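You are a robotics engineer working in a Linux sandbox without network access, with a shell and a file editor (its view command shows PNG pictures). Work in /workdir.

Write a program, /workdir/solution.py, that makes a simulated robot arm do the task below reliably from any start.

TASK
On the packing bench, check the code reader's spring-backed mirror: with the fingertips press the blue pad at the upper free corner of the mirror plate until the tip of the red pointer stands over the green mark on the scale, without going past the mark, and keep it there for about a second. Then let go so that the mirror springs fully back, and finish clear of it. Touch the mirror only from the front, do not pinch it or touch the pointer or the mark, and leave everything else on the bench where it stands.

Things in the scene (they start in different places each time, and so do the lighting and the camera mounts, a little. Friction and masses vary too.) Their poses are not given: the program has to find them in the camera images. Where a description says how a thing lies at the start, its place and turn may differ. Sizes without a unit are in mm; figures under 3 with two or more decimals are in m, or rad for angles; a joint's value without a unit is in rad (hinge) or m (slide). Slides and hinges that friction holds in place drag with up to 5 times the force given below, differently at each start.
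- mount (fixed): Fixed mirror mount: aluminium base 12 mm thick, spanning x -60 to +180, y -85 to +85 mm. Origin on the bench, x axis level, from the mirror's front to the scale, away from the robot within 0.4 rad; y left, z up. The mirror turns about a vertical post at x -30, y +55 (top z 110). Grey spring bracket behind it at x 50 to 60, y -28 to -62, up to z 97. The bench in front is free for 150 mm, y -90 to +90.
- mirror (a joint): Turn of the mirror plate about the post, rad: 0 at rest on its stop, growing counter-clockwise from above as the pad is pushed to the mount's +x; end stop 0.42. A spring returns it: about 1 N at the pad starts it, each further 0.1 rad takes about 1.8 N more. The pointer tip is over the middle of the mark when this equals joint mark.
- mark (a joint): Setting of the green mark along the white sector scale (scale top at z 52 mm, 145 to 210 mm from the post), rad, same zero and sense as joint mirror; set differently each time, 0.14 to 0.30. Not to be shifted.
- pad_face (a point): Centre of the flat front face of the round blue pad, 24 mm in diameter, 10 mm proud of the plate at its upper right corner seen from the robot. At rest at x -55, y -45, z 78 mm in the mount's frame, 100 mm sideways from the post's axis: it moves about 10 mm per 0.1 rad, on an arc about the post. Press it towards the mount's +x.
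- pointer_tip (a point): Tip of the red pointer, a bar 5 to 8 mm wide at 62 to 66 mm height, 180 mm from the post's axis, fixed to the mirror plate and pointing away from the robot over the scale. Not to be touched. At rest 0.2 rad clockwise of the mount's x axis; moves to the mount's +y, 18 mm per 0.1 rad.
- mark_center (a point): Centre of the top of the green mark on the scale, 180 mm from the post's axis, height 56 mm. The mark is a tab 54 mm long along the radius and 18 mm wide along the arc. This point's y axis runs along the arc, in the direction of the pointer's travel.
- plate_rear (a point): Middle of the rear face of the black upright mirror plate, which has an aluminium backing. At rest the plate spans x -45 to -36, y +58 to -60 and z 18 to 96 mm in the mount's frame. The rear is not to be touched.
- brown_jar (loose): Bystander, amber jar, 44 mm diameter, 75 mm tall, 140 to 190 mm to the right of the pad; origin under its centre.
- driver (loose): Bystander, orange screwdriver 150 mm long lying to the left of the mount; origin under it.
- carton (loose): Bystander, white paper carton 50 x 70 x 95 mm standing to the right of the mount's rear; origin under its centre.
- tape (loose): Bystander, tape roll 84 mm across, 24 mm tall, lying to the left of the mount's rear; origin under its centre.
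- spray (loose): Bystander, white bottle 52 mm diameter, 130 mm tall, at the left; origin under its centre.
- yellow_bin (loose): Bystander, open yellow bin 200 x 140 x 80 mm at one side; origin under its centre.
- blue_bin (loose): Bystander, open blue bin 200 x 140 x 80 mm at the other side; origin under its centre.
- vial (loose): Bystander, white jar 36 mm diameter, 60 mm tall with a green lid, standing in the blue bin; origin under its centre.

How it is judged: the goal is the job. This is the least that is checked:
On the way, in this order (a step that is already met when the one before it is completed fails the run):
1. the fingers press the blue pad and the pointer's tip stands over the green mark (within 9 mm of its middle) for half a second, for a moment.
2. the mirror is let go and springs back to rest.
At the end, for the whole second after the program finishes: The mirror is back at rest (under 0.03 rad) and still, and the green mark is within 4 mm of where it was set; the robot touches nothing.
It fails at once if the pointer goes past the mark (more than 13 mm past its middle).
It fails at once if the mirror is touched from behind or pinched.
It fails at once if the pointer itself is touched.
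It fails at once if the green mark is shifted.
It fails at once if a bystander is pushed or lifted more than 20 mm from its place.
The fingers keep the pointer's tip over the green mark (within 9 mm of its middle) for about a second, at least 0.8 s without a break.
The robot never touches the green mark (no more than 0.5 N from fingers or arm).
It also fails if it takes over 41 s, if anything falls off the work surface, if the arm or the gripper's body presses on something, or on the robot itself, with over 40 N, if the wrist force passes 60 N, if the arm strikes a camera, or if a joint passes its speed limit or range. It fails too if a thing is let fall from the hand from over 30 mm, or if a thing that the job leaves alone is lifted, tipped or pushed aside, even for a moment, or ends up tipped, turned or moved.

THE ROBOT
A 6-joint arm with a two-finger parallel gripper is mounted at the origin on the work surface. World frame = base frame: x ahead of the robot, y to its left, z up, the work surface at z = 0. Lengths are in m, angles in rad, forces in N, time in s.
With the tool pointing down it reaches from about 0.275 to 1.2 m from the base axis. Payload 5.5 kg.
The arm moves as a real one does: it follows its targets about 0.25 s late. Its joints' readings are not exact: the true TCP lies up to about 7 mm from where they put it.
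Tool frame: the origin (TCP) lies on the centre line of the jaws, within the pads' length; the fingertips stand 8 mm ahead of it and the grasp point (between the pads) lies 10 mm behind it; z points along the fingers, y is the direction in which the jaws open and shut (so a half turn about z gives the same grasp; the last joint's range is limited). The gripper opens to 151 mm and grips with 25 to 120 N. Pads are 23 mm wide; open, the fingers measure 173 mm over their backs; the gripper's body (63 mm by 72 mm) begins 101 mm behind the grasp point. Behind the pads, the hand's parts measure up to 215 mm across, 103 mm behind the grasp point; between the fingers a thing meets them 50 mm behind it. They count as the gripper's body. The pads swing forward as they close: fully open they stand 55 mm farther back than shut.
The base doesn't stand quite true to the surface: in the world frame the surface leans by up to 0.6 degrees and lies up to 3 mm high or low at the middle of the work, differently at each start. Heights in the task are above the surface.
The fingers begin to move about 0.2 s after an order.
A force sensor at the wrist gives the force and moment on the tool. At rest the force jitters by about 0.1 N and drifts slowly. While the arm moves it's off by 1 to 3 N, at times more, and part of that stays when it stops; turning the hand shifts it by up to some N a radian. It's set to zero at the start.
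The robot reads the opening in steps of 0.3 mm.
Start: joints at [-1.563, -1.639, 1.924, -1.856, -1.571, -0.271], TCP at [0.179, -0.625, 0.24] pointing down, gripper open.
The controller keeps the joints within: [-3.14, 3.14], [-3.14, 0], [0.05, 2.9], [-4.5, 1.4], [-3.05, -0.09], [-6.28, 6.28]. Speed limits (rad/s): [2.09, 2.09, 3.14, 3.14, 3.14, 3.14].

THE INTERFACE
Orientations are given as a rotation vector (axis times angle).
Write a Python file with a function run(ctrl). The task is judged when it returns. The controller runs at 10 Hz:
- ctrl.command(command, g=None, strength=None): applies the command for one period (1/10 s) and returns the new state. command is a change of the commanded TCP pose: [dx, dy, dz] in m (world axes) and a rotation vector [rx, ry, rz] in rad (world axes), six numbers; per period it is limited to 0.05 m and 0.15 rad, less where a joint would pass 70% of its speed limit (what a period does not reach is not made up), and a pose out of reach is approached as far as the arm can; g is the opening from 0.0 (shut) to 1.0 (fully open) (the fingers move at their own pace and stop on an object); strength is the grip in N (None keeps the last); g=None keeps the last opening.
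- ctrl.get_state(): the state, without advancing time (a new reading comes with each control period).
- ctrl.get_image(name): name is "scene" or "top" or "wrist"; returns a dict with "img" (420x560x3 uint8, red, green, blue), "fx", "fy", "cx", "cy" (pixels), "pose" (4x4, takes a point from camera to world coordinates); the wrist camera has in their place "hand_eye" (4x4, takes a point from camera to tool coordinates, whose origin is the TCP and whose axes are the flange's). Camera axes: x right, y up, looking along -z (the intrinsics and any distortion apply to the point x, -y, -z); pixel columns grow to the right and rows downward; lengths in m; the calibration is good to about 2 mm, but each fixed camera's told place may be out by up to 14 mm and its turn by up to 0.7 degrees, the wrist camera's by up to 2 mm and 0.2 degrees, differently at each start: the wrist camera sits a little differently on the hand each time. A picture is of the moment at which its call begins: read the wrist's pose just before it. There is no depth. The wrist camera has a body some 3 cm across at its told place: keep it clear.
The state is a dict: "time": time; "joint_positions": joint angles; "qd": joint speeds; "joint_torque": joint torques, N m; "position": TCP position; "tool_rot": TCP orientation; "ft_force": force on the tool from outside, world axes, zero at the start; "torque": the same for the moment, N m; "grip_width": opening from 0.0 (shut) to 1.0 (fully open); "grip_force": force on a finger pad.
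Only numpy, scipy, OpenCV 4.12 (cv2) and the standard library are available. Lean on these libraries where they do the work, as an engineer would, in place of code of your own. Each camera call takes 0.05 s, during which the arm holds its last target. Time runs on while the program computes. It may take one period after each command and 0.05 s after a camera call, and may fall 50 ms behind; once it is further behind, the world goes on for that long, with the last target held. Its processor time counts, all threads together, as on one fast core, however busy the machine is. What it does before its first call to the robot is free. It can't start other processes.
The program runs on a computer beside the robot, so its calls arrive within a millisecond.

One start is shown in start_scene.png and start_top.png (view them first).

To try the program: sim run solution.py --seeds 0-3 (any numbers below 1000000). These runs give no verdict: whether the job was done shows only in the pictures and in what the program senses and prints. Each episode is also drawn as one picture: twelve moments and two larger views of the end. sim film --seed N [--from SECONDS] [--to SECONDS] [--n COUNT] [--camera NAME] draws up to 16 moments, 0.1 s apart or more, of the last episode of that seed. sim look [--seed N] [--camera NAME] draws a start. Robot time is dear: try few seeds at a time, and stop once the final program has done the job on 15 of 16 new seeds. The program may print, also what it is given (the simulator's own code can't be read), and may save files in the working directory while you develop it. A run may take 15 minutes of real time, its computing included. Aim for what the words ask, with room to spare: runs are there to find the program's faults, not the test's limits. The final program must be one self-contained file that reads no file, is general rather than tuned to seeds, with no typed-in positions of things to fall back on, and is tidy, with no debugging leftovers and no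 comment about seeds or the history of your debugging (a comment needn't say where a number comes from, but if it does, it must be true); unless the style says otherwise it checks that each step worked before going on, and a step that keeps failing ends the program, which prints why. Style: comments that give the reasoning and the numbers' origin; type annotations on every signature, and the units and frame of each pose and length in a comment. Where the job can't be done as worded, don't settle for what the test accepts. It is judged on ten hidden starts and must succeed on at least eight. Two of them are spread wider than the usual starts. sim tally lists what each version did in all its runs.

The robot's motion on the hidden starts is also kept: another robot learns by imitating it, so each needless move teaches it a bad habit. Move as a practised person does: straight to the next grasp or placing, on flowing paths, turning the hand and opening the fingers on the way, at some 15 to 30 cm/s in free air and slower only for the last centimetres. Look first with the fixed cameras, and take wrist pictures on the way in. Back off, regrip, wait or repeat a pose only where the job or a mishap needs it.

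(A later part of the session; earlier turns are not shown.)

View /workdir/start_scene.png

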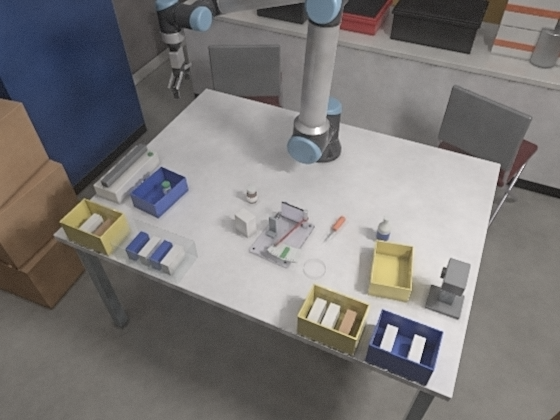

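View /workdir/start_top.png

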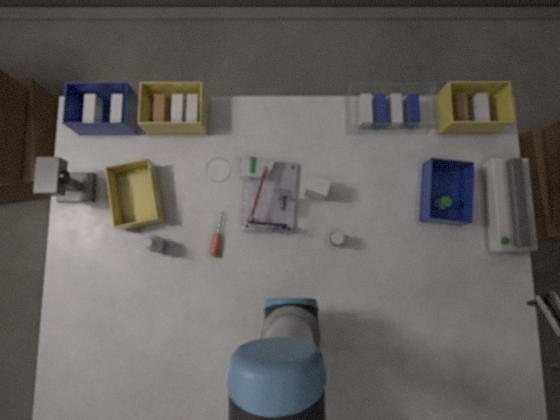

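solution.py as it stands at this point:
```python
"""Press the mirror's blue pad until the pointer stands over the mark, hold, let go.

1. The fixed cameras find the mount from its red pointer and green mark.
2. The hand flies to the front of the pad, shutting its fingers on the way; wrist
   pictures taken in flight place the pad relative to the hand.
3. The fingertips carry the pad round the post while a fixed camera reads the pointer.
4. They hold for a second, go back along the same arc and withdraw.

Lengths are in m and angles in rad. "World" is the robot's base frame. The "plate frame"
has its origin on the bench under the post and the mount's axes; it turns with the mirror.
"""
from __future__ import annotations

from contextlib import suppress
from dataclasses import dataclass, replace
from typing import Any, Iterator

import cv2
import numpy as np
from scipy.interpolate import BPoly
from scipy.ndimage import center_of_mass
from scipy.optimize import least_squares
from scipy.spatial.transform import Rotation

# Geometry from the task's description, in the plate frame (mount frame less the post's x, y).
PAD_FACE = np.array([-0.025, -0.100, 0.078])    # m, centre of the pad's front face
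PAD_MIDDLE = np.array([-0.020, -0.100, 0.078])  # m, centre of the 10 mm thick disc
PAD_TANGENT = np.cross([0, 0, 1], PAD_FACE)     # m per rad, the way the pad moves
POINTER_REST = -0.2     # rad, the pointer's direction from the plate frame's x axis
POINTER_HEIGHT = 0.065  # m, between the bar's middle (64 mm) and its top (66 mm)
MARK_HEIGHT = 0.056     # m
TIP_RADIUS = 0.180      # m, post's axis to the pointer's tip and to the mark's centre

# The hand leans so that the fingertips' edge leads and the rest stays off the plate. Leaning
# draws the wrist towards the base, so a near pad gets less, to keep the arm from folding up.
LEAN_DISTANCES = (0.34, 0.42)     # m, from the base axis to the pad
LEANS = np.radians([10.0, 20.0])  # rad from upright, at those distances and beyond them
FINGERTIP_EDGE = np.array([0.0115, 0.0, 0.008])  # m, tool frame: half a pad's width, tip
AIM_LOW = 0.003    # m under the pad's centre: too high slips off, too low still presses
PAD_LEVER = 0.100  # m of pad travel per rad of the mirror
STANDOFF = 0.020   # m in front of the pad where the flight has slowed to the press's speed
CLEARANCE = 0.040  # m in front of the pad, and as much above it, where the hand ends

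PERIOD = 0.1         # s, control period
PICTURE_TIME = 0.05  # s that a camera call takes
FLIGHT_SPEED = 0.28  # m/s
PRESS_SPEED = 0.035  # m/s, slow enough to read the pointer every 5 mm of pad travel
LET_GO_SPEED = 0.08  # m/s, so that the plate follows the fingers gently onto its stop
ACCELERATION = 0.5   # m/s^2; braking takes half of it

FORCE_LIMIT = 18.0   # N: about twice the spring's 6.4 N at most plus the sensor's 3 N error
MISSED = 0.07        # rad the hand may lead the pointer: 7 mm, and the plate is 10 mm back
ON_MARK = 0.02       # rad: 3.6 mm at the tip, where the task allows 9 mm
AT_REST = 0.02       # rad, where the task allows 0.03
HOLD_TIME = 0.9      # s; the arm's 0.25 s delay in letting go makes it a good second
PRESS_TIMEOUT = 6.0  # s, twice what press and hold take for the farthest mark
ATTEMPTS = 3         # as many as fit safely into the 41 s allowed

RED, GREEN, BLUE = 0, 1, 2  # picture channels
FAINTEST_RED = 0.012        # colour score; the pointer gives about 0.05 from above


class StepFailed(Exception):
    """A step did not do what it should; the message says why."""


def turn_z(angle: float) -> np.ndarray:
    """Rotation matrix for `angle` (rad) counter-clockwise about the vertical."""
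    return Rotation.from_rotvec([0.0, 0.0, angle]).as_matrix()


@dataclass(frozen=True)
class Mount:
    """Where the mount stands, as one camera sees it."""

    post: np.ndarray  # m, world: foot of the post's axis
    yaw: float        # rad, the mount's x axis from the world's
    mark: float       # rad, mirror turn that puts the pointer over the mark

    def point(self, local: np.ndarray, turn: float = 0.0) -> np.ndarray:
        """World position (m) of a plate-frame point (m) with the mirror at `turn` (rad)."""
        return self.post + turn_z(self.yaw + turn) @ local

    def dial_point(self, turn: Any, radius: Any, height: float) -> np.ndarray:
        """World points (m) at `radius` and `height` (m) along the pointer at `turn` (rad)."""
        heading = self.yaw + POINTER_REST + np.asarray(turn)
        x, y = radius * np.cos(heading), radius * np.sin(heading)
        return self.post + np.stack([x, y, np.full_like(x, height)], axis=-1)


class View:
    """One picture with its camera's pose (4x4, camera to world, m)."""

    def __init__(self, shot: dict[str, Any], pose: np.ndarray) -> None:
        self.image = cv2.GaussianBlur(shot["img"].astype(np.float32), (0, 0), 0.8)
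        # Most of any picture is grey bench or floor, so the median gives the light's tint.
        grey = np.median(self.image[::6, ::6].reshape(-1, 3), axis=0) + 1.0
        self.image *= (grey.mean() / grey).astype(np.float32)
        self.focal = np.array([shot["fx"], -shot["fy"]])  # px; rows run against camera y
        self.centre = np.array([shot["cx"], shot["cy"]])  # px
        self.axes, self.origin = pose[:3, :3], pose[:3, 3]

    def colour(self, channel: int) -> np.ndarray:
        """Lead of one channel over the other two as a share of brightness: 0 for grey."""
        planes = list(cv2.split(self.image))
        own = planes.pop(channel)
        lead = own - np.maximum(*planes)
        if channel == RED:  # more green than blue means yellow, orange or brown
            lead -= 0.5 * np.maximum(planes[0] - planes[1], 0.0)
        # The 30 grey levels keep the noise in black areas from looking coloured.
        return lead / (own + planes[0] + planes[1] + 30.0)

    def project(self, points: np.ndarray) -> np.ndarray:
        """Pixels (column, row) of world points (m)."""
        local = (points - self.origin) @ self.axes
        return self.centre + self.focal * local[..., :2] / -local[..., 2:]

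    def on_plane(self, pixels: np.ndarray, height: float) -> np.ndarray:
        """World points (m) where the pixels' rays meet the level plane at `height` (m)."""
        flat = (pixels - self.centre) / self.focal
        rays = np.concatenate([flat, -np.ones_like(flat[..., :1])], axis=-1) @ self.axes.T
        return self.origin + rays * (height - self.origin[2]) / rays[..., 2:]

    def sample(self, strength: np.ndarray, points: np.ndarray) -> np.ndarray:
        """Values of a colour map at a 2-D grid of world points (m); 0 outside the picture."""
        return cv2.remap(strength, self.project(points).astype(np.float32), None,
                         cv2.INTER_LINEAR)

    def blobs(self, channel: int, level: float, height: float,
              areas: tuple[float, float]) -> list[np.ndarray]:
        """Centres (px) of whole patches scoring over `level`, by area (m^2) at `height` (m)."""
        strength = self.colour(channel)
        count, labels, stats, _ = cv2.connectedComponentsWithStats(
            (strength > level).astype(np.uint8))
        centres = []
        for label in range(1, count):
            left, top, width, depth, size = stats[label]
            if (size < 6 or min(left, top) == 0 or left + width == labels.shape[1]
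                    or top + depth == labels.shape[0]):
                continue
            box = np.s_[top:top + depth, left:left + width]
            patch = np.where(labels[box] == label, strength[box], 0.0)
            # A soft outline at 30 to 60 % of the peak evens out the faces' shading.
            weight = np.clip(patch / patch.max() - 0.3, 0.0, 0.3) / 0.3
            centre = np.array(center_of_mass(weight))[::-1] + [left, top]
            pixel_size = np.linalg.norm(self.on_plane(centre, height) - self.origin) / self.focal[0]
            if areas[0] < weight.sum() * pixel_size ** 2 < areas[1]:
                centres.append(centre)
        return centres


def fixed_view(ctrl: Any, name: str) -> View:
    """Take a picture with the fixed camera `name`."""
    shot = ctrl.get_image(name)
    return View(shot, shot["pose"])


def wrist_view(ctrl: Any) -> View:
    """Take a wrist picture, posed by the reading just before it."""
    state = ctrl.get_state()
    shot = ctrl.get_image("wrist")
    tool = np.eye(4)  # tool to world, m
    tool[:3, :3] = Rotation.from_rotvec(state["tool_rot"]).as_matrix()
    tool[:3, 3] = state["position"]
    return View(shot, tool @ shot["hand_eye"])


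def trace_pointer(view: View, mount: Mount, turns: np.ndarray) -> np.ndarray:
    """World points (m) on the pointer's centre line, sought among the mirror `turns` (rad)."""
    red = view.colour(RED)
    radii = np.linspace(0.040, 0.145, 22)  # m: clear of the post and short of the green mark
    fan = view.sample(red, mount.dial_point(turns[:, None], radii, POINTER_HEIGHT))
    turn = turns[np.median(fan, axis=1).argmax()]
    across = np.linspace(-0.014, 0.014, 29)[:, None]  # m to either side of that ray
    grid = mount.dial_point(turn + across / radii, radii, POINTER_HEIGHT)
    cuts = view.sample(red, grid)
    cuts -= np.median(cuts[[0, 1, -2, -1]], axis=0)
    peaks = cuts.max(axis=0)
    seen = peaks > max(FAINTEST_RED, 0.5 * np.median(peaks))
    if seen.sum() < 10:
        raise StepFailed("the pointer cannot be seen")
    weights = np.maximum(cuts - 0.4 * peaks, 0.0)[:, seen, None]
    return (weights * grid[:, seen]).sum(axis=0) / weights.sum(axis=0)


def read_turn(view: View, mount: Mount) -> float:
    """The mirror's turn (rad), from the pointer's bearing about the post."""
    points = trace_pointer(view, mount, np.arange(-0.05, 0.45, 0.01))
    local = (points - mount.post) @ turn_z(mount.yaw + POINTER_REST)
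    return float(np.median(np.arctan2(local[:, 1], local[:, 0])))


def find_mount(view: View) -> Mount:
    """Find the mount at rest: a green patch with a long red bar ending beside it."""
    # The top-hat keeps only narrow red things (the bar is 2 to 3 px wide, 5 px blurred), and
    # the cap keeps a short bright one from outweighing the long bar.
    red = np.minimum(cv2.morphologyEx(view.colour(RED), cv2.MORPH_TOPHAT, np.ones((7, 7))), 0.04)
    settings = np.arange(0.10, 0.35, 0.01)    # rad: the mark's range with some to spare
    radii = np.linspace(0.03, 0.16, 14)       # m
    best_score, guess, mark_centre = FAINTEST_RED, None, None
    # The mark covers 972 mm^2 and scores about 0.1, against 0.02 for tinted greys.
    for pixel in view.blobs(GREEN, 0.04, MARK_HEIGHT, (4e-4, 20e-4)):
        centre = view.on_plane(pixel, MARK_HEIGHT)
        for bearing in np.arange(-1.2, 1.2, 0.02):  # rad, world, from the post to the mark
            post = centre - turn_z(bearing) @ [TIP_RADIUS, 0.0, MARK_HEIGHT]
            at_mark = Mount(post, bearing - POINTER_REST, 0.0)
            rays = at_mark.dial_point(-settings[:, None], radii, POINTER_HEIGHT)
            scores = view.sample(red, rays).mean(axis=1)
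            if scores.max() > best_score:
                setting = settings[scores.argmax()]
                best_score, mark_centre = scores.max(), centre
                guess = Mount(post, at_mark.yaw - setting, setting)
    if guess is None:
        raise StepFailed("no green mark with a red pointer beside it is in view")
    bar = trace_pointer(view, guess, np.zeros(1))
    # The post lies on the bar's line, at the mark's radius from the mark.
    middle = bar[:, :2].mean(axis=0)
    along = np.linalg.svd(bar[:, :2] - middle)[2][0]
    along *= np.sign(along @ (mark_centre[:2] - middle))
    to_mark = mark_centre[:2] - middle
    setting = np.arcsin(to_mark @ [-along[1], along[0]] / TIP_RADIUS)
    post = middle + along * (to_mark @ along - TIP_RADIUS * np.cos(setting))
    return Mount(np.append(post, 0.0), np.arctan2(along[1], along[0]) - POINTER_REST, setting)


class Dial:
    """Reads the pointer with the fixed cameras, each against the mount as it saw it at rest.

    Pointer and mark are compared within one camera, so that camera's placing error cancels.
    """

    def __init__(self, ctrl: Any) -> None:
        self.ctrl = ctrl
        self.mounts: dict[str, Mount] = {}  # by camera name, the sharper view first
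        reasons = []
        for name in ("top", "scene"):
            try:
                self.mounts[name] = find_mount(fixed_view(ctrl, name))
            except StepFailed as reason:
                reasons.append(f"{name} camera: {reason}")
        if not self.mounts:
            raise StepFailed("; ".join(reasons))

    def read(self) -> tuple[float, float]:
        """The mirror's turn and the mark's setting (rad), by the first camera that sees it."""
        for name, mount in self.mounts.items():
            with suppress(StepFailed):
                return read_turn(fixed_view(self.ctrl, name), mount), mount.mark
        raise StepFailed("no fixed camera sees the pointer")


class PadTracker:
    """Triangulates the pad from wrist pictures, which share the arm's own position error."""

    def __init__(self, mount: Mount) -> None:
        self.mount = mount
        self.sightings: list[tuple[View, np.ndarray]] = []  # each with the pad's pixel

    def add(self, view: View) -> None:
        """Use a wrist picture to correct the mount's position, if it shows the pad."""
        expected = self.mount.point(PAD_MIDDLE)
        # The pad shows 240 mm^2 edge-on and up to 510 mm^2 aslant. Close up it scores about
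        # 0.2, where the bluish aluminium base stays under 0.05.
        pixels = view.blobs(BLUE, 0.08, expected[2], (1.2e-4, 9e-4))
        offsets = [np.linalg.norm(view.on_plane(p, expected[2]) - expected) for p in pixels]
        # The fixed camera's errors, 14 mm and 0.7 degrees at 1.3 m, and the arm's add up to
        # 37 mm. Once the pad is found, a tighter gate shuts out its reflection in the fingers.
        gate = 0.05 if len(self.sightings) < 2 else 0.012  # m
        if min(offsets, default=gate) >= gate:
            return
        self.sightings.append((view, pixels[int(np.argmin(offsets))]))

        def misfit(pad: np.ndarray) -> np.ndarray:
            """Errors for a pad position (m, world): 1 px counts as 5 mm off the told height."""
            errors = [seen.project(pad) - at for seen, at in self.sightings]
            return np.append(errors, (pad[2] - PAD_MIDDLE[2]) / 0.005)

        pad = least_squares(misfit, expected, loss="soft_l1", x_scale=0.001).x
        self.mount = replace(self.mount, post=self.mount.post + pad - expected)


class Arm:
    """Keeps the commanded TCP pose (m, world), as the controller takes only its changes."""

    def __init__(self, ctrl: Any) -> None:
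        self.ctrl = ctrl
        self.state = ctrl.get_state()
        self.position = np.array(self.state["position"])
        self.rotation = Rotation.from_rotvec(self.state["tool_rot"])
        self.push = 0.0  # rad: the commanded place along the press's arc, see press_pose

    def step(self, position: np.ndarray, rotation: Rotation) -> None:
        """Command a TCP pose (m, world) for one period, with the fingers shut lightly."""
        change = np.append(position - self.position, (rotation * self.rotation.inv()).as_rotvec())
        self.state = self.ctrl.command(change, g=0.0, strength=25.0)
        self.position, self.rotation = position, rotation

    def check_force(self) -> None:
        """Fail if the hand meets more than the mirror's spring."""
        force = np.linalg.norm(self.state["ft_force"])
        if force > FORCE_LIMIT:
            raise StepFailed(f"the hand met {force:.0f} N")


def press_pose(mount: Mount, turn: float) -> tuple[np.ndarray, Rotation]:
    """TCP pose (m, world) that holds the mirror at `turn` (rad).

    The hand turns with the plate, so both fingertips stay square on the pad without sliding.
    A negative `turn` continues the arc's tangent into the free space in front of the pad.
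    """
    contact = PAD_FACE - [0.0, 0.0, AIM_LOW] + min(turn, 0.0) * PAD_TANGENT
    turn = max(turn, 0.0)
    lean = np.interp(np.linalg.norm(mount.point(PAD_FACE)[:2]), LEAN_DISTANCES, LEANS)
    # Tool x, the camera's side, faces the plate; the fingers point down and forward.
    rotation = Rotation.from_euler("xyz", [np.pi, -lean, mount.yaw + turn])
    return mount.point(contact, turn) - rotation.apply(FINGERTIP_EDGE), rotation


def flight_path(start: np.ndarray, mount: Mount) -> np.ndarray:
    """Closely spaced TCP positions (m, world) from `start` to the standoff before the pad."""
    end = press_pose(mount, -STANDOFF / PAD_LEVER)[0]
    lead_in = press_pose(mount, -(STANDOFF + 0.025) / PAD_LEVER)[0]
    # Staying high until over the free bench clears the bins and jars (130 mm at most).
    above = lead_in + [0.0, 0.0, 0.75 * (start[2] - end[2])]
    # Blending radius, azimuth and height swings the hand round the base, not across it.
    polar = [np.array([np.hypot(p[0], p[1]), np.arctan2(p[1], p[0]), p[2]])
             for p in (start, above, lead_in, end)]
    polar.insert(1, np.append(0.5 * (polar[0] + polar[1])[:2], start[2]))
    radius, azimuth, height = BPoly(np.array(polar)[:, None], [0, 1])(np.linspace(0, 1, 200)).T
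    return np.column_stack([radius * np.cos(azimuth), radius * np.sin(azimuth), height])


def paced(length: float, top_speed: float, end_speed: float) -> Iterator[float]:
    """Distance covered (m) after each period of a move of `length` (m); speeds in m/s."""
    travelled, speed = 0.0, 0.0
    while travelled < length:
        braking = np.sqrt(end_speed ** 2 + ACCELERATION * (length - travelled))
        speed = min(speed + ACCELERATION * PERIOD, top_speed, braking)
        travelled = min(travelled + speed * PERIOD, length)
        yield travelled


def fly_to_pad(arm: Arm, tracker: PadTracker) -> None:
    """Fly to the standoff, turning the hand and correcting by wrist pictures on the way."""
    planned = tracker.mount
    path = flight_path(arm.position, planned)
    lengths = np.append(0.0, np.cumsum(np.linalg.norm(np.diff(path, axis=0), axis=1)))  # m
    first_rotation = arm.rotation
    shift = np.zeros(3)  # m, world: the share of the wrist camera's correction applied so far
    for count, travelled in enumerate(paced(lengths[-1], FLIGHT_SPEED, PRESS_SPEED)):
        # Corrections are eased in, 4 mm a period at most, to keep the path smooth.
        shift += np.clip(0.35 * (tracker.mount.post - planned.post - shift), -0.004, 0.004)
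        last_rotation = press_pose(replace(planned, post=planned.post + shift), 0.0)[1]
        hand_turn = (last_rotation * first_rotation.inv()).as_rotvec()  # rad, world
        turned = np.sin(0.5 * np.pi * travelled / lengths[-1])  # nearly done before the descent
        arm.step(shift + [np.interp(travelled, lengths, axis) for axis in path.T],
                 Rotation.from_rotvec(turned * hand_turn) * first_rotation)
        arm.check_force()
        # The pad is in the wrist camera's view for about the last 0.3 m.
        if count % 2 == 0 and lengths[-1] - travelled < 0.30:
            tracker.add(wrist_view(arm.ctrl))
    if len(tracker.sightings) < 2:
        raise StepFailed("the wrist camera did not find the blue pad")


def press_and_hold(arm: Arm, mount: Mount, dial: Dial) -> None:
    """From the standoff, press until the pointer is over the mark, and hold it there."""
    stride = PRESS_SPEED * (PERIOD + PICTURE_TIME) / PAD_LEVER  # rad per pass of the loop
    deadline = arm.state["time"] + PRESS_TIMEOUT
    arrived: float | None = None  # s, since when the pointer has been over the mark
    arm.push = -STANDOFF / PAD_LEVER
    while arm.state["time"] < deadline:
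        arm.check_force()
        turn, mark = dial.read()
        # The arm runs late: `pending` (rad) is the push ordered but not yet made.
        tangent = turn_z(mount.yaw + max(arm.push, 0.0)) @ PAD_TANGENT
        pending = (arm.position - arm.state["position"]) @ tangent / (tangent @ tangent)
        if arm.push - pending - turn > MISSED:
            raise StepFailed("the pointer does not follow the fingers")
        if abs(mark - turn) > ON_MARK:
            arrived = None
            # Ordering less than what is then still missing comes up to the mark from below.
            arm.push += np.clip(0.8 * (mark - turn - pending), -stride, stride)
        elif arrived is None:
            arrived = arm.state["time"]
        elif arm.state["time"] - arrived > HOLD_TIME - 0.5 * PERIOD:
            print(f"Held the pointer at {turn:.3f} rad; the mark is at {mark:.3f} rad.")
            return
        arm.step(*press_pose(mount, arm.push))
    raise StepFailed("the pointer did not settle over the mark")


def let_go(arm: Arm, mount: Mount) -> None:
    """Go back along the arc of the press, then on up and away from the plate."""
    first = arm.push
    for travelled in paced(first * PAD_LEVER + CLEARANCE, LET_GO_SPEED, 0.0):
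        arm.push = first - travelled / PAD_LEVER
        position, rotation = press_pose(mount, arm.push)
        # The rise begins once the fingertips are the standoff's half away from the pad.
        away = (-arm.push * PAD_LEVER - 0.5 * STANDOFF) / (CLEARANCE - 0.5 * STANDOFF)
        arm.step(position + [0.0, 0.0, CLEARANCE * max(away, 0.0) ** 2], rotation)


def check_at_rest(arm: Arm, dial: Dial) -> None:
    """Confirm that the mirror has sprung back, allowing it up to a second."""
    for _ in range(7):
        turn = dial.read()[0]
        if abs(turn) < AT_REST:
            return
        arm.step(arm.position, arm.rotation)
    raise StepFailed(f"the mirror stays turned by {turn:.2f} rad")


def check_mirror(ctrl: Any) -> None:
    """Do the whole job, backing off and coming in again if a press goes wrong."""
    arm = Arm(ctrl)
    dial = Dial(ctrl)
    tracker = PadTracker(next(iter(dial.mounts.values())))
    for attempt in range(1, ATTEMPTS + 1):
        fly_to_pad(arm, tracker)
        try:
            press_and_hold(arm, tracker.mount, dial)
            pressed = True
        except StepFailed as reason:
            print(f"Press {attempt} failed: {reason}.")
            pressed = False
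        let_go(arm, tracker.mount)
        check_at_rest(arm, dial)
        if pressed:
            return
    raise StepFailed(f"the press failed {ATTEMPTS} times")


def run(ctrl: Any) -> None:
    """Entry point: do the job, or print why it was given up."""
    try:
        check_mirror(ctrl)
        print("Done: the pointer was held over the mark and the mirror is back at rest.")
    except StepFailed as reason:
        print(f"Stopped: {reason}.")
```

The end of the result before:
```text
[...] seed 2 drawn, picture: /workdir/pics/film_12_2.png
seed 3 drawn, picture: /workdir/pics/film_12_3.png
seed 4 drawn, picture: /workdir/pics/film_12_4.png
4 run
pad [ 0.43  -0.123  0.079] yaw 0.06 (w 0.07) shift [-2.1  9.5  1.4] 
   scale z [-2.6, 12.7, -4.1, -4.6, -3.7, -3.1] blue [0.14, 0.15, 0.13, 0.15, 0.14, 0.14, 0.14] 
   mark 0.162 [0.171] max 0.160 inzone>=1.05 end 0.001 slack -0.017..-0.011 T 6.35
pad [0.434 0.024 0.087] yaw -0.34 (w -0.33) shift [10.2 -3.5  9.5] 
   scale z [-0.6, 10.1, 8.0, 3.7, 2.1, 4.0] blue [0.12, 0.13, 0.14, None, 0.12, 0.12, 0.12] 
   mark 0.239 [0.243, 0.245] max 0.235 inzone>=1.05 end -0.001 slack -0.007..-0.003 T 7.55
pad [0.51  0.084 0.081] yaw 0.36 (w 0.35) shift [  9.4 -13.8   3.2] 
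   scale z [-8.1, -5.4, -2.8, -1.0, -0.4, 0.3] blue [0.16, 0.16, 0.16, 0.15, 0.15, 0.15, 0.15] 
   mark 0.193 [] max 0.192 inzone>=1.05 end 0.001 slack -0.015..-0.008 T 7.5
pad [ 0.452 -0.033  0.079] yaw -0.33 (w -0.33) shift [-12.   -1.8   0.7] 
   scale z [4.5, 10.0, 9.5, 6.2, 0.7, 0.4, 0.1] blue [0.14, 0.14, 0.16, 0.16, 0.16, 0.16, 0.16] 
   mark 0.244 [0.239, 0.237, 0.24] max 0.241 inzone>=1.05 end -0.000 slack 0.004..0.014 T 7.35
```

```bash
cd /workdir; sed -i 's/# 0.2, where the bluish aluminium base stays under 0.05./# 0.14, and the bluish aluminium base up to about 0.03./; s/view.blobs(BLUE, 0.08,/view.blobs(BLUE, 0.06,/; s/^AIM_LOW = 0.003/AIM_LOW = 0.004/' solution.py; python an.py 4 | grep -v mark
cp solution.py fault.py; cat >> fault.py <<'E'

_fv=fixed_view
def fixed_view(ctrl,name):
    v=_fv(ctrl,name)
    if name=="top": v.image[:]=128
    return v
_ph=press_and_hold; _n=[0]
def press_and_hold(arm,mount,dial):
    _n[0]+=1
    if _n[0]==1: mount=replace(mount,post=mount.post-turn_z(mount.yaw)@[0,.0,-.035])
    return _ph(arm,mount,dial)
E
sim run fault.py --seeds 5
```

View /workdir/pics/film_12_1.png

```bash
cd /workdir; cat solution.py; awk 'length>100' solution.py
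```

```text
pad [ 0.43  -0.123  0.079] yaw 0.06 (w 0.07) shift [-2.1  9.5  1.3] 
   scale z [-2.2, 12.7, -4.3, -4.9, -3.7, -3.0] blue [0.13, 0.15, 0.13, 0.15, 0.14, 0.14, 0.14] 
pad [0.434 0.024 0.087] yaw -0.34 (w -0.33) shift [10.2 -3.5  9.4] 
   scale z [-0.8, 10.1, 7.8, 3.3, 2.6, 4.2] blue [0.12, 0.13, 0.14, None, 0.12, 0.12, 0.12] 
pad [0.51  0.084 0.081] yaw 0.36 (w 0.35) shift [  9.3 -13.9   3.2] 
   scale z [-7.8, -5.6, -2.7, -0.8, -0.2, 0.6] blue [0.16, 0.16, 0.16, 0.15, 0.15, 0.15, 0.15] 
pad [ 0.452 -0.033  0.081] yaw -0.33 (w -0.33) shift [-12.   -1.9   2.6] 
   scale z [0.5, 8.4, 7.4, 6.2, 0.6, 0.5, 0.1] blue [0.13, 0.13, 0.15, 0.16, 0.16, 0.16, 0.16] 
seed 5: stopped at 5.16 s: the force at the wrist passed 60 N (5.16 s)
  peaks (forces smoothed over 0.04 s; joint_speed as a share of its limit): {'wrist_N': 64.46, 'joint_speed': 0.2}
  printed:
    Press 1 failed: the pointer does not follow the fingers.
seed 5 drawn, picture: /workdir/pics/film_13_5.png
1 run
```

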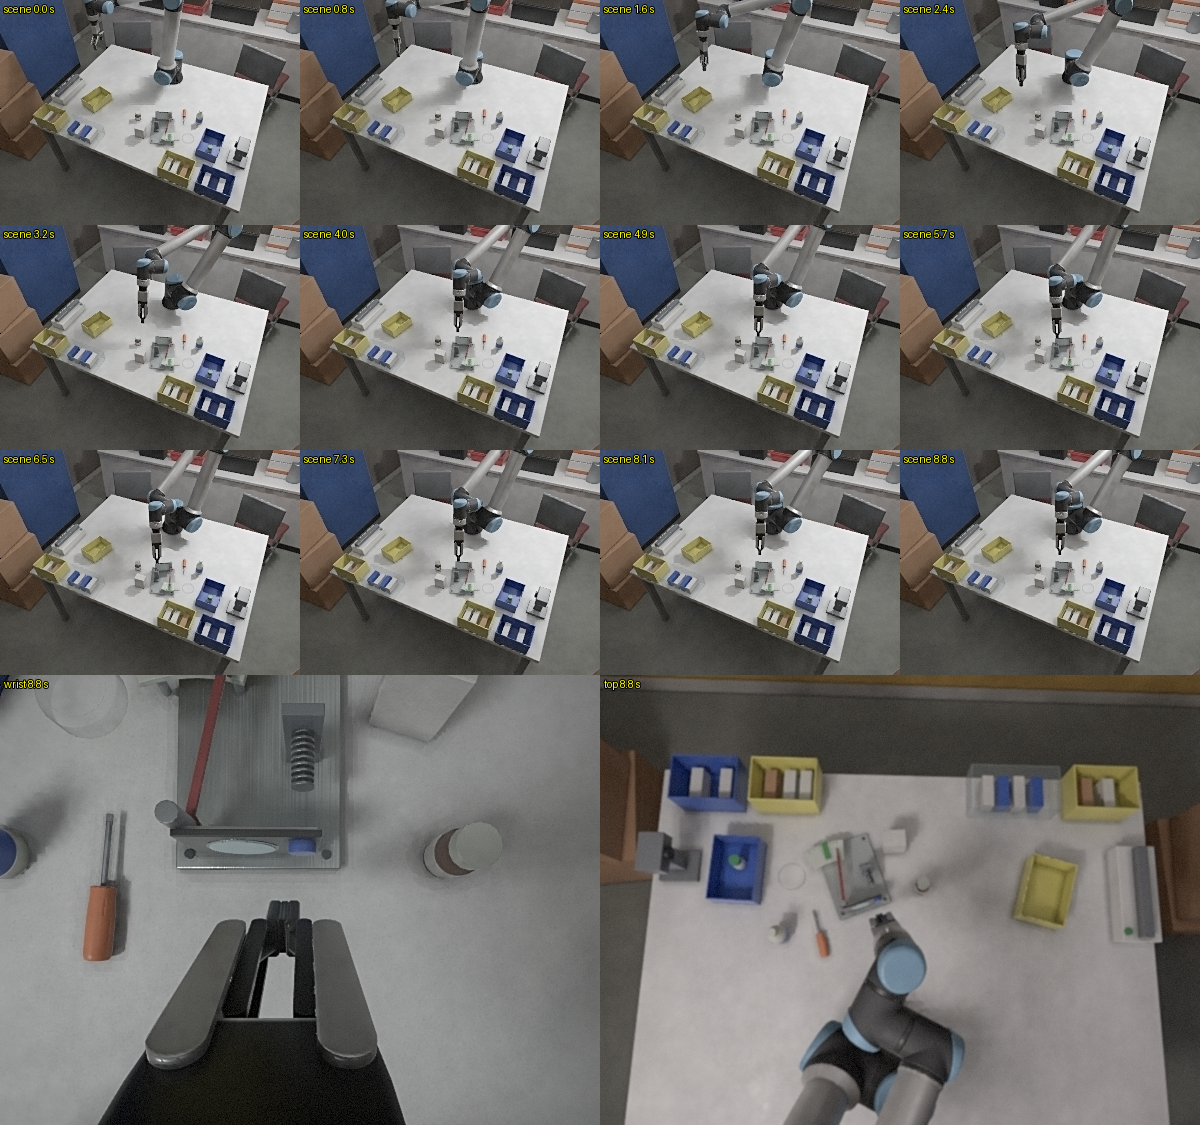

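```text
"""Press the mirror's blue pad until the pointer stands over the mark, hold, let go.

1. The fixed cameras find the mount from its red pointer and green mark.
2. The hand flies to the front of the pad, shutting its fingers on the way; wrist
   pictures taken in flight place the pad relative to the hand.
3. The fingertips carry the pad round the post while a fixed camera reads the pointer.
4. They hold for a second, go back along the same arc and withdraw.

Lengths are in m and angles in rad. "World" is the robot's base frame. The "plate frame"
has its origin on the bench under the post and the mount's axes; it turns with the mirror.
"""
from __future__ import annotations

from contextlib import suppress
from dataclasses import dataclass, replace
from typing import Any, Iterator

import cv2
import numpy as np
from scipy.interpolate import BPoly
from scipy.ndimage import center_of_mass
from scipy.optimize import least_squares
from scipy.spatial.transform import Rotation

# Geometry from the task's description, in the plate frame (mount frame less the post's x, y).
PAD_FACE = np.array([-0.025, -0.100, 0.078])    # m, centre of the pad's front face
PAD_MIDDLE = np.array([-0.020, -0.100, 0.078])  # m, centre of the 10 mm thick disc
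PAD_TANGENT = np.cross([0, 0, 1], PAD_FACE)     # m per rad, the way the pad moves
POINTER_REST = -0.2     # rad, the pointer's direction from the plate frame's x axis
POINTER_HEIGHT = 0.065  # m, between the bar's middle (64 mm) and its top (66 mm)
MARK_HEIGHT = 0.056     # m
TIP_RADIUS = 0.180      # m, post's axis to the pointer's tip and to the mark's centre

# The hand leans so that the fingertips' edge leads and the rest stays off the plate. Leaning
# draws the wrist towards the base, so a near pad gets less, to keep the arm from folding up.
LEAN_DISTANCES = (0.34, 0.42)     # m, from the base axis to the pad
LEANS = np.radians([10.0, 20.0])  # rad from upright, at those distances and beyond them
FINGERTIP_EDGE = np.array([0.0115, 0.0, 0.008])  # m, tool frame: half a pad's width, tip
AIM_LOW = 0.004    # m under the pad's centre: too high slips off, too low still presses
PAD_LEVER = 0.100  # m of pad travel per rad of the mirror
STANDOFF = 0.020   # m in front of the pad where the flight has slowed to the press's speed
CLEARANCE = 0.040  # m in front of the pad, and as much above it, where the hand ends

PERIOD = 0.1         # s, control period
PICTURE_TIME = 0.05  # s that a camera call takes
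FLIGHT_SPEED = 0.28  # m/s
PRESS_SPEED = 0.035  # m/s, slow enough to read the pointer every 5 mm of pad travel
LET_GO_SPEED = 0.08  # m/s, so that the plate follows the fingers gently onto its stop
ACCELERATION = 0.5   # m/s^2; braking takes half of it

FORCE_LIMIT = 18.0   # N: about twice the spring's 6.4 N at most plus the sensor's 3 N error
MISSED = 0.07        # rad the hand may lead the pointer: 7 mm, and the plate is 10 mm back
ON_MARK = 0.02       # rad: 3.6 mm at the tip, where the task allows 9 mm
AT_REST = 0.02       # rad, where the task allows 0.03
HOLD_TIME = 0.9      # s; the arm's 0.25 s delay in letting go makes it a good second
PRESS_TIMEOUT = 6.0  # s, twice what press and hold take for the farthest mark
ATTEMPTS = 3         # as many as fit safely into the 41 s allowed

RED, GREEN, BLUE = 0, 1, 2  # picture channels
FAINTEST_RED = 0.012        # colour score; the pointer gives about 0.05 from above


class StepFailed(Exception):
    """A step did not do what it should; the message says why."""


def turn_z(angle: float) -> np.ndarray:
    """Rotation matrix for `angle` (rad) counter-clockwise about the vertical."""
    return Rotation.from_rotvec([0.0, 0.0, angle]).as_matrix()


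@dataclass(frozen=True)
class Mount:
    """Where the mount stands, as one camera sees it."""

    post: np.ndarray  # m, world: foot of the post's axis
    yaw: float        # rad, the mount's x axis from the world's
    mark: float       # rad, mirror turn that puts the pointer over the mark

    def point(self, local: np.ndarray, turn: float = 0.0) -> np.ndarray:
        """World position (m) of a plate-frame point (m) with the mirror at `turn` (rad)."""
        return self.post + turn_z(self.yaw + turn) @ local

    def dial_point(self, turn: Any, radius: Any, height: float) -> np.ndarray:
        """World points (m) at `radius` and `height` (m) along the pointer at `turn` (rad)."""
        heading = self.yaw + POINTER_REST + np.asarray(turn)
        x, y = radius * np.cos(heading), radius * np.sin(heading)
        return self.post + np.stack([x, y, np.full_like(x, height)], axis=-1)


class View:
    """One picture with its camera's pose (4x4, camera to world, m)."""

    def __init__(self, shot: dict[str, Any], pose: np.ndarray) -> None:
        self.image = cv2.GaussianBlur(shot["img"].astype(np.float32), (0, 0), 0.8)
        # Most of any picture is grey bench or floor, so the median gives the light's tint.
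        grey = np.median(self.image[::6, ::6].reshape(-1, 3), axis=0) + 1.0
        self.image *= (grey.mean() / grey).astype(np.float32)
        self.focal = np.array([shot["fx"], -shot["fy"]])  # px; rows run against camera y
        self.centre = np.array([shot["cx"], shot["cy"]])  # px
        self.axes, self.origin = pose[:3, :3], pose[:3, 3]

    def colour(self, channel: int) -> np.ndarray:
        """Lead of one channel over the other two as a share of brightness: 0 for grey."""
        planes = list(cv2.split(self.image))
        own = planes.pop(channel)
        lead = own - np.maximum(*planes)
        if channel == RED:  # more green than blue means yellow, orange or brown
            lead -= 0.5 * np.maximum(planes[0] - planes[1], 0.0)
        # The 30 grey levels keep the noise in black areas from looking coloured.
        return lead / (own + planes[0] + planes[1] + 30.0)

    def project(self, points: np.ndarray) -> np.ndarray:
        """Pixels (column, row) of world points (m)."""
        local = (points - self.origin) @ self.axes
        return self.centre + self.focal * local[..., :2] / -local[..., 2:]

    def on_plane(self, pixels: np.ndarray, height: float) -> np.ndarray:
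        """World points (m) where the pixels' rays meet the level plane at `height` (m)."""
        flat = (pixels - self.centre) / self.focal
        rays = np.concatenate([flat, -np.ones_like(flat[..., :1])], axis=-1) @ self.axes.T
        return self.origin + rays * (height - self.origin[2]) / rays[..., 2:]

    def sample(self, strength: np.ndarray, points: np.ndarray) -> np.ndarray:
        """Values of a colour map at a 2-D grid of world points (m); 0 outside the picture."""
        return cv2.remap(strength, self.project(points).astype(np.float32), None,
                         cv2.INTER_LINEAR)

    def blobs(self, channel: int, level: float, height: float,
              areas: tuple[float, float]) -> list[np.ndarray]:
        """Centres (px) of whole patches scoring over `level`, by area (m^2) at `height` (m)."""
        strength = self.colour(channel)
        count, labels, stats, _ = cv2.connectedComponentsWithStats(
            (strength > level).astype(np.uint8))
        centres = []
        for label in range(1, count):
            left, top, width, depth, size = stats[label]
            if (size < 6 or min(left, top) == 0 or left + width == labels.shape[1]
                    or top + depth == labels.shape[0]):
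                continue
            box = np.s_[top:top + depth, left:left + width]
            patch = np.where(labels[box] == label, strength[box], 0.0)
            # A soft outline at 30 to 60 % of the peak evens out the faces' shading.
            weight = np.clip(patch / patch.max() - 0.3, 0.0, 0.3) / 0.3
            centre = np.array(center_of_mass(weight))[::-1] + [left, top]
            pixel_size = np.linalg.norm(self.on_plane(centre, height) - self.origin) / self.focal[0]
            if areas[0] < weight.sum() * pixel_size ** 2 < areas[1]:
                centres.append(centre)
        return centres


def fixed_view(ctrl: Any, name: str) -> View:
    """Take a picture with the fixed camera `name`."""
    shot = ctrl.get_image(name)
    return View(shot, shot["pose"])


def wrist_view(ctrl: Any) -> View:
    """Take a wrist picture, posed by the reading just before it."""
    state = ctrl.get_state()
    shot = ctrl.get_image("wrist")
    tool = np.eye(4)  # tool to world, m
    tool[:3, :3] = Rotation.from_rotvec(state["tool_rot"]).as_matrix()
    tool[:3, 3] = state["position"]
    return View(shot, tool @ shot["hand_eye"])


def trace_pointer(view: View, mount: Mount, turns: np.ndarray) -> np.ndarray:
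    """World points (m) on the pointer's centre line, sought among the mirror `turns` (rad)."""
    red = view.colour(RED)
    radii = np.linspace(0.040, 0.145, 22)  # m: clear of the post and short of the green mark
    fan = view.sample(red, mount.dial_point(turns[:, None], radii, POINTER_HEIGHT))
    turn = turns[np.median(fan, axis=1).argmax()]
    across = np.linspace(-0.014, 0.014, 29)[:, None]  # m to either side of that ray
    grid = mount.dial_point(turn + across / radii, radii, POINTER_HEIGHT)
    cuts = view.sample(red, grid)
    cuts -= np.median(cuts[[0, 1, -2, -1]], axis=0)
    peaks = cuts.max(axis=0)
    seen = peaks > max(FAINTEST_RED, 0.5 * np.median(peaks))
    if seen.sum() < 10:
        raise StepFailed("the pointer cannot be seen")
    weights = np.maximum(cuts - 0.4 * peaks, 0.0)[:, seen, None]
    return (weights * grid[:, seen]).sum(axis=0) / weights.sum(axis=0)


def read_turn(view: View, mount: Mount) -> float:
    """The mirror's turn (rad), from the pointer's bearing about the post."""
    points = trace_pointer(view, mount, np.arange(-0.05, 0.45, 0.01))
    local = (points - mount.post) @ turn_z(mount.yaw + POINTER_REST)
    return float(np.median(np.arctan2(local[:, 1], local[:, 0])))


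def find_mount(view: View) -> Mount:
    """Find the mount at rest: a green patch with a long red bar ending beside it."""
    # The top-hat keeps only narrow red things (the bar is 2 to 3 px wide, 5 px blurred), and
    # the cap keeps a short bright one from outweighing the long bar.
    red = np.minimum(cv2.morphologyEx(view.colour(RED), cv2.MORPH_TOPHAT, np.ones((7, 7))), 0.04)
    settings = np.arange(0.10, 0.35, 0.01)    # rad: the mark's range with some to spare
    radii = np.linspace(0.03, 0.16, 14)       # m
    best_score, guess, mark_centre = FAINTEST_RED, None, None
    # The mark covers 972 mm^2 and scores about 0.1, against 0.02 for tinted greys.
    for pixel in view.blobs(GREEN, 0.04, MARK_HEIGHT, (4e-4, 20e-4)):
        centre = view.on_plane(pixel, MARK_HEIGHT)
        for bearing in np.arange(-1.2, 1.2, 0.02):  # rad, world, from the post to the mark
            post = centre - turn_z(bearing) @ [TIP_RADIUS, 0.0, MARK_HEIGHT]
            at_mark = Mount(post, bearing - POINTER_REST, 0.0)
            rays = at_mark.dial_point(-settings[:, None], radii, POINTER_HEIGHT)
            scores = view.sample(red, rays).mean(axis=1)
            if scores.max() > best_score:
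                setting = settings[scores.argmax()]
                best_score, mark_centre = scores.max(), centre
                guess = Mount(post, at_mark.yaw - setting, setting)
    if guess is None:
        raise StepFailed("no green mark with a red pointer beside it is in view")
    bar = trace_pointer(view, guess, np.zeros(1))
    # The post lies on the bar's line, at the mark's radius from the mark.
    middle = bar[:, :2].mean(axis=0)
    along = np.linalg.svd(bar[:, :2] - middle)[2][0]
    along *= np.sign(along @ (mark_centre[:2] - middle))
    to_mark = mark_centre[:2] - middle
    setting = np.arcsin(to_mark @ [-along[1], along[0]] / TIP_RADIUS)
    post = middle + along * (to_mark @ along - TIP_RADIUS * np.cos(setting))
    return Mount(np.append(post, 0.0), np.arctan2(along[1], along[0]) - POINTER_REST, setting)


class Dial:
    """Reads the pointer with the fixed cameras, each against the mount as it saw it at rest.

    Pointer and mark are compared within one camera, so that camera's placing error cancels.
    """

    def __init__(self, ctrl: Any) -> None:
        self.ctrl = ctrl
        self.mounts: dict[str, Mount] = {}  # by camera name, the sharper view first
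        reasons = []
        for name in ("top", "scene"):
            try:
                self.mounts[name] = find_mount(fixed_view(ctrl, name))
            except StepFailed as reason:
                reasons.append(f"{name} camera: {reason}")
        if not self.mounts:
            raise StepFailed("; ".join(reasons))

    def read(self) -> tuple[float, float]:
        """The mirror's turn and the mark's setting (rad), by the first camera that sees it."""
        for name, mount in self.mounts.items():
            with suppress(StepFailed):
                return read_turn(fixed_view(self.ctrl, name), mount), mount.mark
        raise StepFailed("no fixed camera sees the pointer")


class PadTracker:
    """Triangulates the pad from wrist pictures, which share the arm's own position error."""

    def __init__(self, mount: Mount) -> None:
        self.mount = mount
        self.sightings: list[tuple[View, np.ndarray]] = []  # each with the pad's pixel

    def add(self, view: View) -> None:
        """Use a wrist picture to correct the mount's position, if it shows the pad."""
        expected = self.mount.point(PAD_MIDDLE)
        # The pad shows 240 mm^2 edge-on and up to 510 mm^2 aslant. Close up it scores about
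        # 0.14, and the bluish aluminium base up to about 0.03.
        pixels = view.blobs(BLUE, 0.06, expected[2], (1.2e-4, 9e-4))
        offsets = [np.linalg.norm(view.on_plane(p, expected[2]) - expected) for p in pixels]
        # The fixed camera's errors, 14 mm and 0.7 degrees at 1.3 m, and the arm's add up to
        # 37 mm. Once the pad is found, a tighter gate shuts out its reflection in the fingers.
        gate = 0.05 if len(self.sightings) < 2 else 0.012  # m
        if min(offsets, default=gate) >= gate:
            return
        self.sightings.append((view, pixels[int(np.argmin(offsets))]))

        def misfit(pad: np.ndarray) -> np.ndarray:
            """Errors for a pad position (m, world): 1 px counts as 5 mm off the told height."""
            errors = [seen.project(pad) - at for seen, at in self.sightings]
            return np.append(errors, (pad[2] - PAD_MIDDLE[2]) / 0.005)

        pad = least_squares(misfit, expected, loss="soft_l1", x_scale=0.001).x
        self.mount = replace(self.mount, post=self.mount.post + pad - expected)


class Arm:
    """Keeps the commanded TCP pose (m, world), as the controller takes only its changes."""

    def __init__(self, ctrl: Any) -> None:
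        self.ctrl = ctrl
        self.state = ctrl.get_state()
        self.position = np.array(self.state["position"])
        self.rotation = Rotation.from_rotvec(self.state["tool_rot"])
        self.push = 0.0  # rad: the commanded place along the press's arc, see press_pose

    def step(self, position: np.ndarray, rotation: Rotation) -> None:
        """Command a TCP pose (m, world) for one period, with the fingers shut lightly."""
        change = np.append(position - self.position, (rotation * self.rotation.inv()).as_rotvec())
        self.state = self.ctrl.command(change, g=0.0, strength=25.0)
        self.position, self.rotation = position, rotation

    def check_force(self) -> None:
        """Fail if the hand meets more than the mirror's spring."""
        force = np.linalg.norm(self.state["ft_force"])
        if force > FORCE_LIMIT:
            raise StepFailed(f"the hand met {force:.0f} N")


def press_pose(mount: Mount, turn: float) -> tuple[np.ndarray, Rotation]:
    """TCP pose (m, world) that holds the mirror at `turn` (rad).

    The hand turns with the plate, so both fingertips stay square on the pad without sliding.
    A negative `turn` continues the arc's tangent into the free space in front of the pad.
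    """
    contact = PAD_FACE - [0.0, 0.0, AIM_LOW] + min(turn, 0.0) * PAD_TANGENT
    turn = max(turn, 0.0)
    lean = np.interp(np.linalg.norm(mount.point(PAD_FACE)[:2]), LEAN_DISTANCES, LEANS)
    # Tool x, the camera's side, faces the plate; the fingers point down and forward.
    rotation = Rotation.from_euler("xyz", [np.pi, -lean, mount.yaw + turn])
    return mount.point(contact, turn) - rotation.apply(FINGERTIP_EDGE), rotation


def flight_path(start: np.ndarray, mount: Mount) -> np.ndarray:
    """Closely spaced TCP positions (m, world) from `start` to the standoff before the pad."""
    end = press_pose(mount, -STANDOFF / PAD_LEVER)[0]
    lead_in = press_pose(mount, -(STANDOFF + 0.025) / PAD_LEVER)[0]
    # Staying high until over the free bench clears the bins and jars (130 mm at most).
    above = lead_in + [0.0, 0.0, 0.75 * (start[2] - end[2])]
    # Blending radius, azimuth and height swings the hand round the base, not across it.
    polar = [np.array([np.hypot(p[0], p[1]), np.arctan2(p[1], p[0]), p[2]])
             for p in (start, above, lead_in, end)]
    polar.insert(1, np.append(0.5 * (polar[0] + polar[1])[:2], start[2]))
    radius, azimuth, height = BPoly(np.array(polar)[:, None], [0, 1])(np.linspace(0, 1, 200)).T
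    return np.column_stack([radius * np.cos(azimuth), radius * np.sin(azimuth), height])


def paced(length: float, top_speed: float, end_speed: float) -> Iterator[float]:
    """Distance covered (m) after each period of a move of `length` (m); speeds in m/s."""
    travelled, speed = 0.0, 0.0
    while travelled < length:
        braking = np.sqrt(end_speed ** 2 + ACCELERATION * (length - travelled))
        speed = min(speed + ACCELERATION * PERIOD, top_speed, braking)
        travelled = min(travelled + speed * PERIOD, length)
        yield travelled


def fly_to_pad(arm: Arm, tracker: PadTracker) -> None:
    """Fly to the standoff, turning the hand and correcting by wrist pictures on the way."""
    planned = tracker.mount
    path = flight_path(arm.position, planned)
    lengths = np.append(0.0, np.cumsum(np.linalg.norm(np.diff(path, axis=0), axis=1)))  # m
    first_rotation = arm.rotation
    shift = np.zeros(3)  # m, world: the share of the wrist camera's correction applied so far
    for count, travelled in enumerate(paced(lengths[-1], FLIGHT_SPEED, PRESS_SPEED)):
        # Corrections are eased in, 4 mm a period at most, to keep the path smooth.
        shift += np.clip(0.35 * (tracker.mount.post - planned.post - shift), -0.004, 0.004)
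        last_rotation = press_pose(replace(planned, post=planned.post + shift), 0.0)[1]
        hand_turn = (last_rotation * first_rotation.inv()).as_rotvec()  # rad, world
        turned = np.sin(0.5 * np.pi * travelled / lengths[-1])  # nearly done before the descent
        arm.step(shift + [np.interp(travelled, lengths, axis) for axis in path.T],
                 Rotation.from_rotvec(turned * hand_turn) * first_rotation)
        arm.check_force()
        # The pad is in the wrist camera's view for about the last 0.3 m.
        if count % 2 == 0 and lengths[-1] - travelled < 0.30:
            tracker.add(wrist_view(arm.ctrl))
    if len(tracker.sightings) < 2:
        raise StepFailed("the wrist camera did not find the blue pad")


def press_and_hold(arm: Arm, mount: Mount, dial: Dial) -> None:
    """From the standoff, press until the pointer is over the mark, and hold it there."""
    stride = PRESS_SPEED * (PERIOD + PICTURE_TIME) / PAD_LEVER  # rad per pass of the loop
    deadline = arm.state["time"] + PRESS_TIMEOUT
    arrived: float | None = None  # s, since when the pointer has been over the mark
    arm.push = -STANDOFF / PAD_LEVER
    while arm.state["time"] < deadline:
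        arm.check_force()
        turn, mark = dial.read()
        # The arm runs late: `pending` (rad) is the push ordered but not yet made.
        tangent = turn_z(mount.yaw + max(arm.push, 0.0)) @ PAD_TANGENT
        pending = (arm.position - arm.state["position"]) @ tangent / (tangent @ tangent)
        if arm.push - pending - turn > MISSED:
            raise StepFailed("the pointer does not follow the fingers")
        if abs(mark - turn) > ON_MARK:
            arrived = None
            # Ordering less than what is then still missing comes up to the mark from below.
            arm.push += np.clip(0.8 * (mark - turn - pending), -stride, stride)
        elif arrived is None:
            arrived = arm.state["time"]
        elif arm.state["time"] - arrived > HOLD_TIME - 0.5 * PERIOD:
            print(f"Held the pointer at {turn:.3f} rad; the mark is at {mark:.3f} rad.")
            return
        arm.step(*press_pose(mount, arm.push))
    raise StepFailed("the pointer did not settle over the mark")


def let_go(arm: Arm, mount: Mount) -> None:
    """Go back along the arc of the press, then on up and away from the plate."""
    first = arm.push
    for travelled in paced(first * PAD_LEVER + CLEARANCE, LET_GO_SPEED, 0.0):
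        arm.push = first - travelled / PAD_LEVER
        position, rotation = press_pose(mount, arm.push)
        # The rise begins once the fingertips are the standoff's half away from the pad.
        away = (-arm.push * PAD_LEVER - 0.5 * STANDOFF) / (CLEARANCE - 0.5 * STANDOFF)
        arm.step(position + [0.0, 0.0, CLEARANCE * max(away, 0.0) ** 2], rotation)


def check_at_rest(arm: Arm, dial: Dial) -> None:
    """Confirm that the mirror has sprung back, allowing it up to a second."""
    for _ in range(7):
        turn = dial.read()[0]
        if abs(turn) < AT_REST:
            return
        arm.step(arm.position, arm.rotation)
    raise StepFailed(f"the mirror stays turned by {turn:.2f} rad")


def check_mirror(ctrl: Any) -> None:
    """Do the whole job, backing off and coming in again if a press goes wrong."""
    arm = Arm(ctrl)
    dial = Dial(ctrl)
    tracker = PadTracker(next(iter(dial.mounts.values())))
    for attempt in range(1, ATTEMPTS + 1):
        fly_to_pad(arm, tracker)
        try:
            press_and_hold(arm, tracker.mount, dial)
            pressed = True
        except StepFailed as reason:
            print(f"Press {attempt} failed: {reason}.")
            pressed = False
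        let_go(arm, tracker.mount)
        check_at_rest(arm, dial)
        if pressed:
            return
    raise StepFailed(f"the press failed {ATTEMPTS} times")


def run(ctrl: Any) -> None:
    """Entry point: do the job, or print why it was given up."""
    try:
        check_mirror(ctrl)
        print("Done: the pointer was held over the mark and the mirror is back at rest.")
    except StepFailed as reason:
        print(f"Stopped: {reason}.")
```

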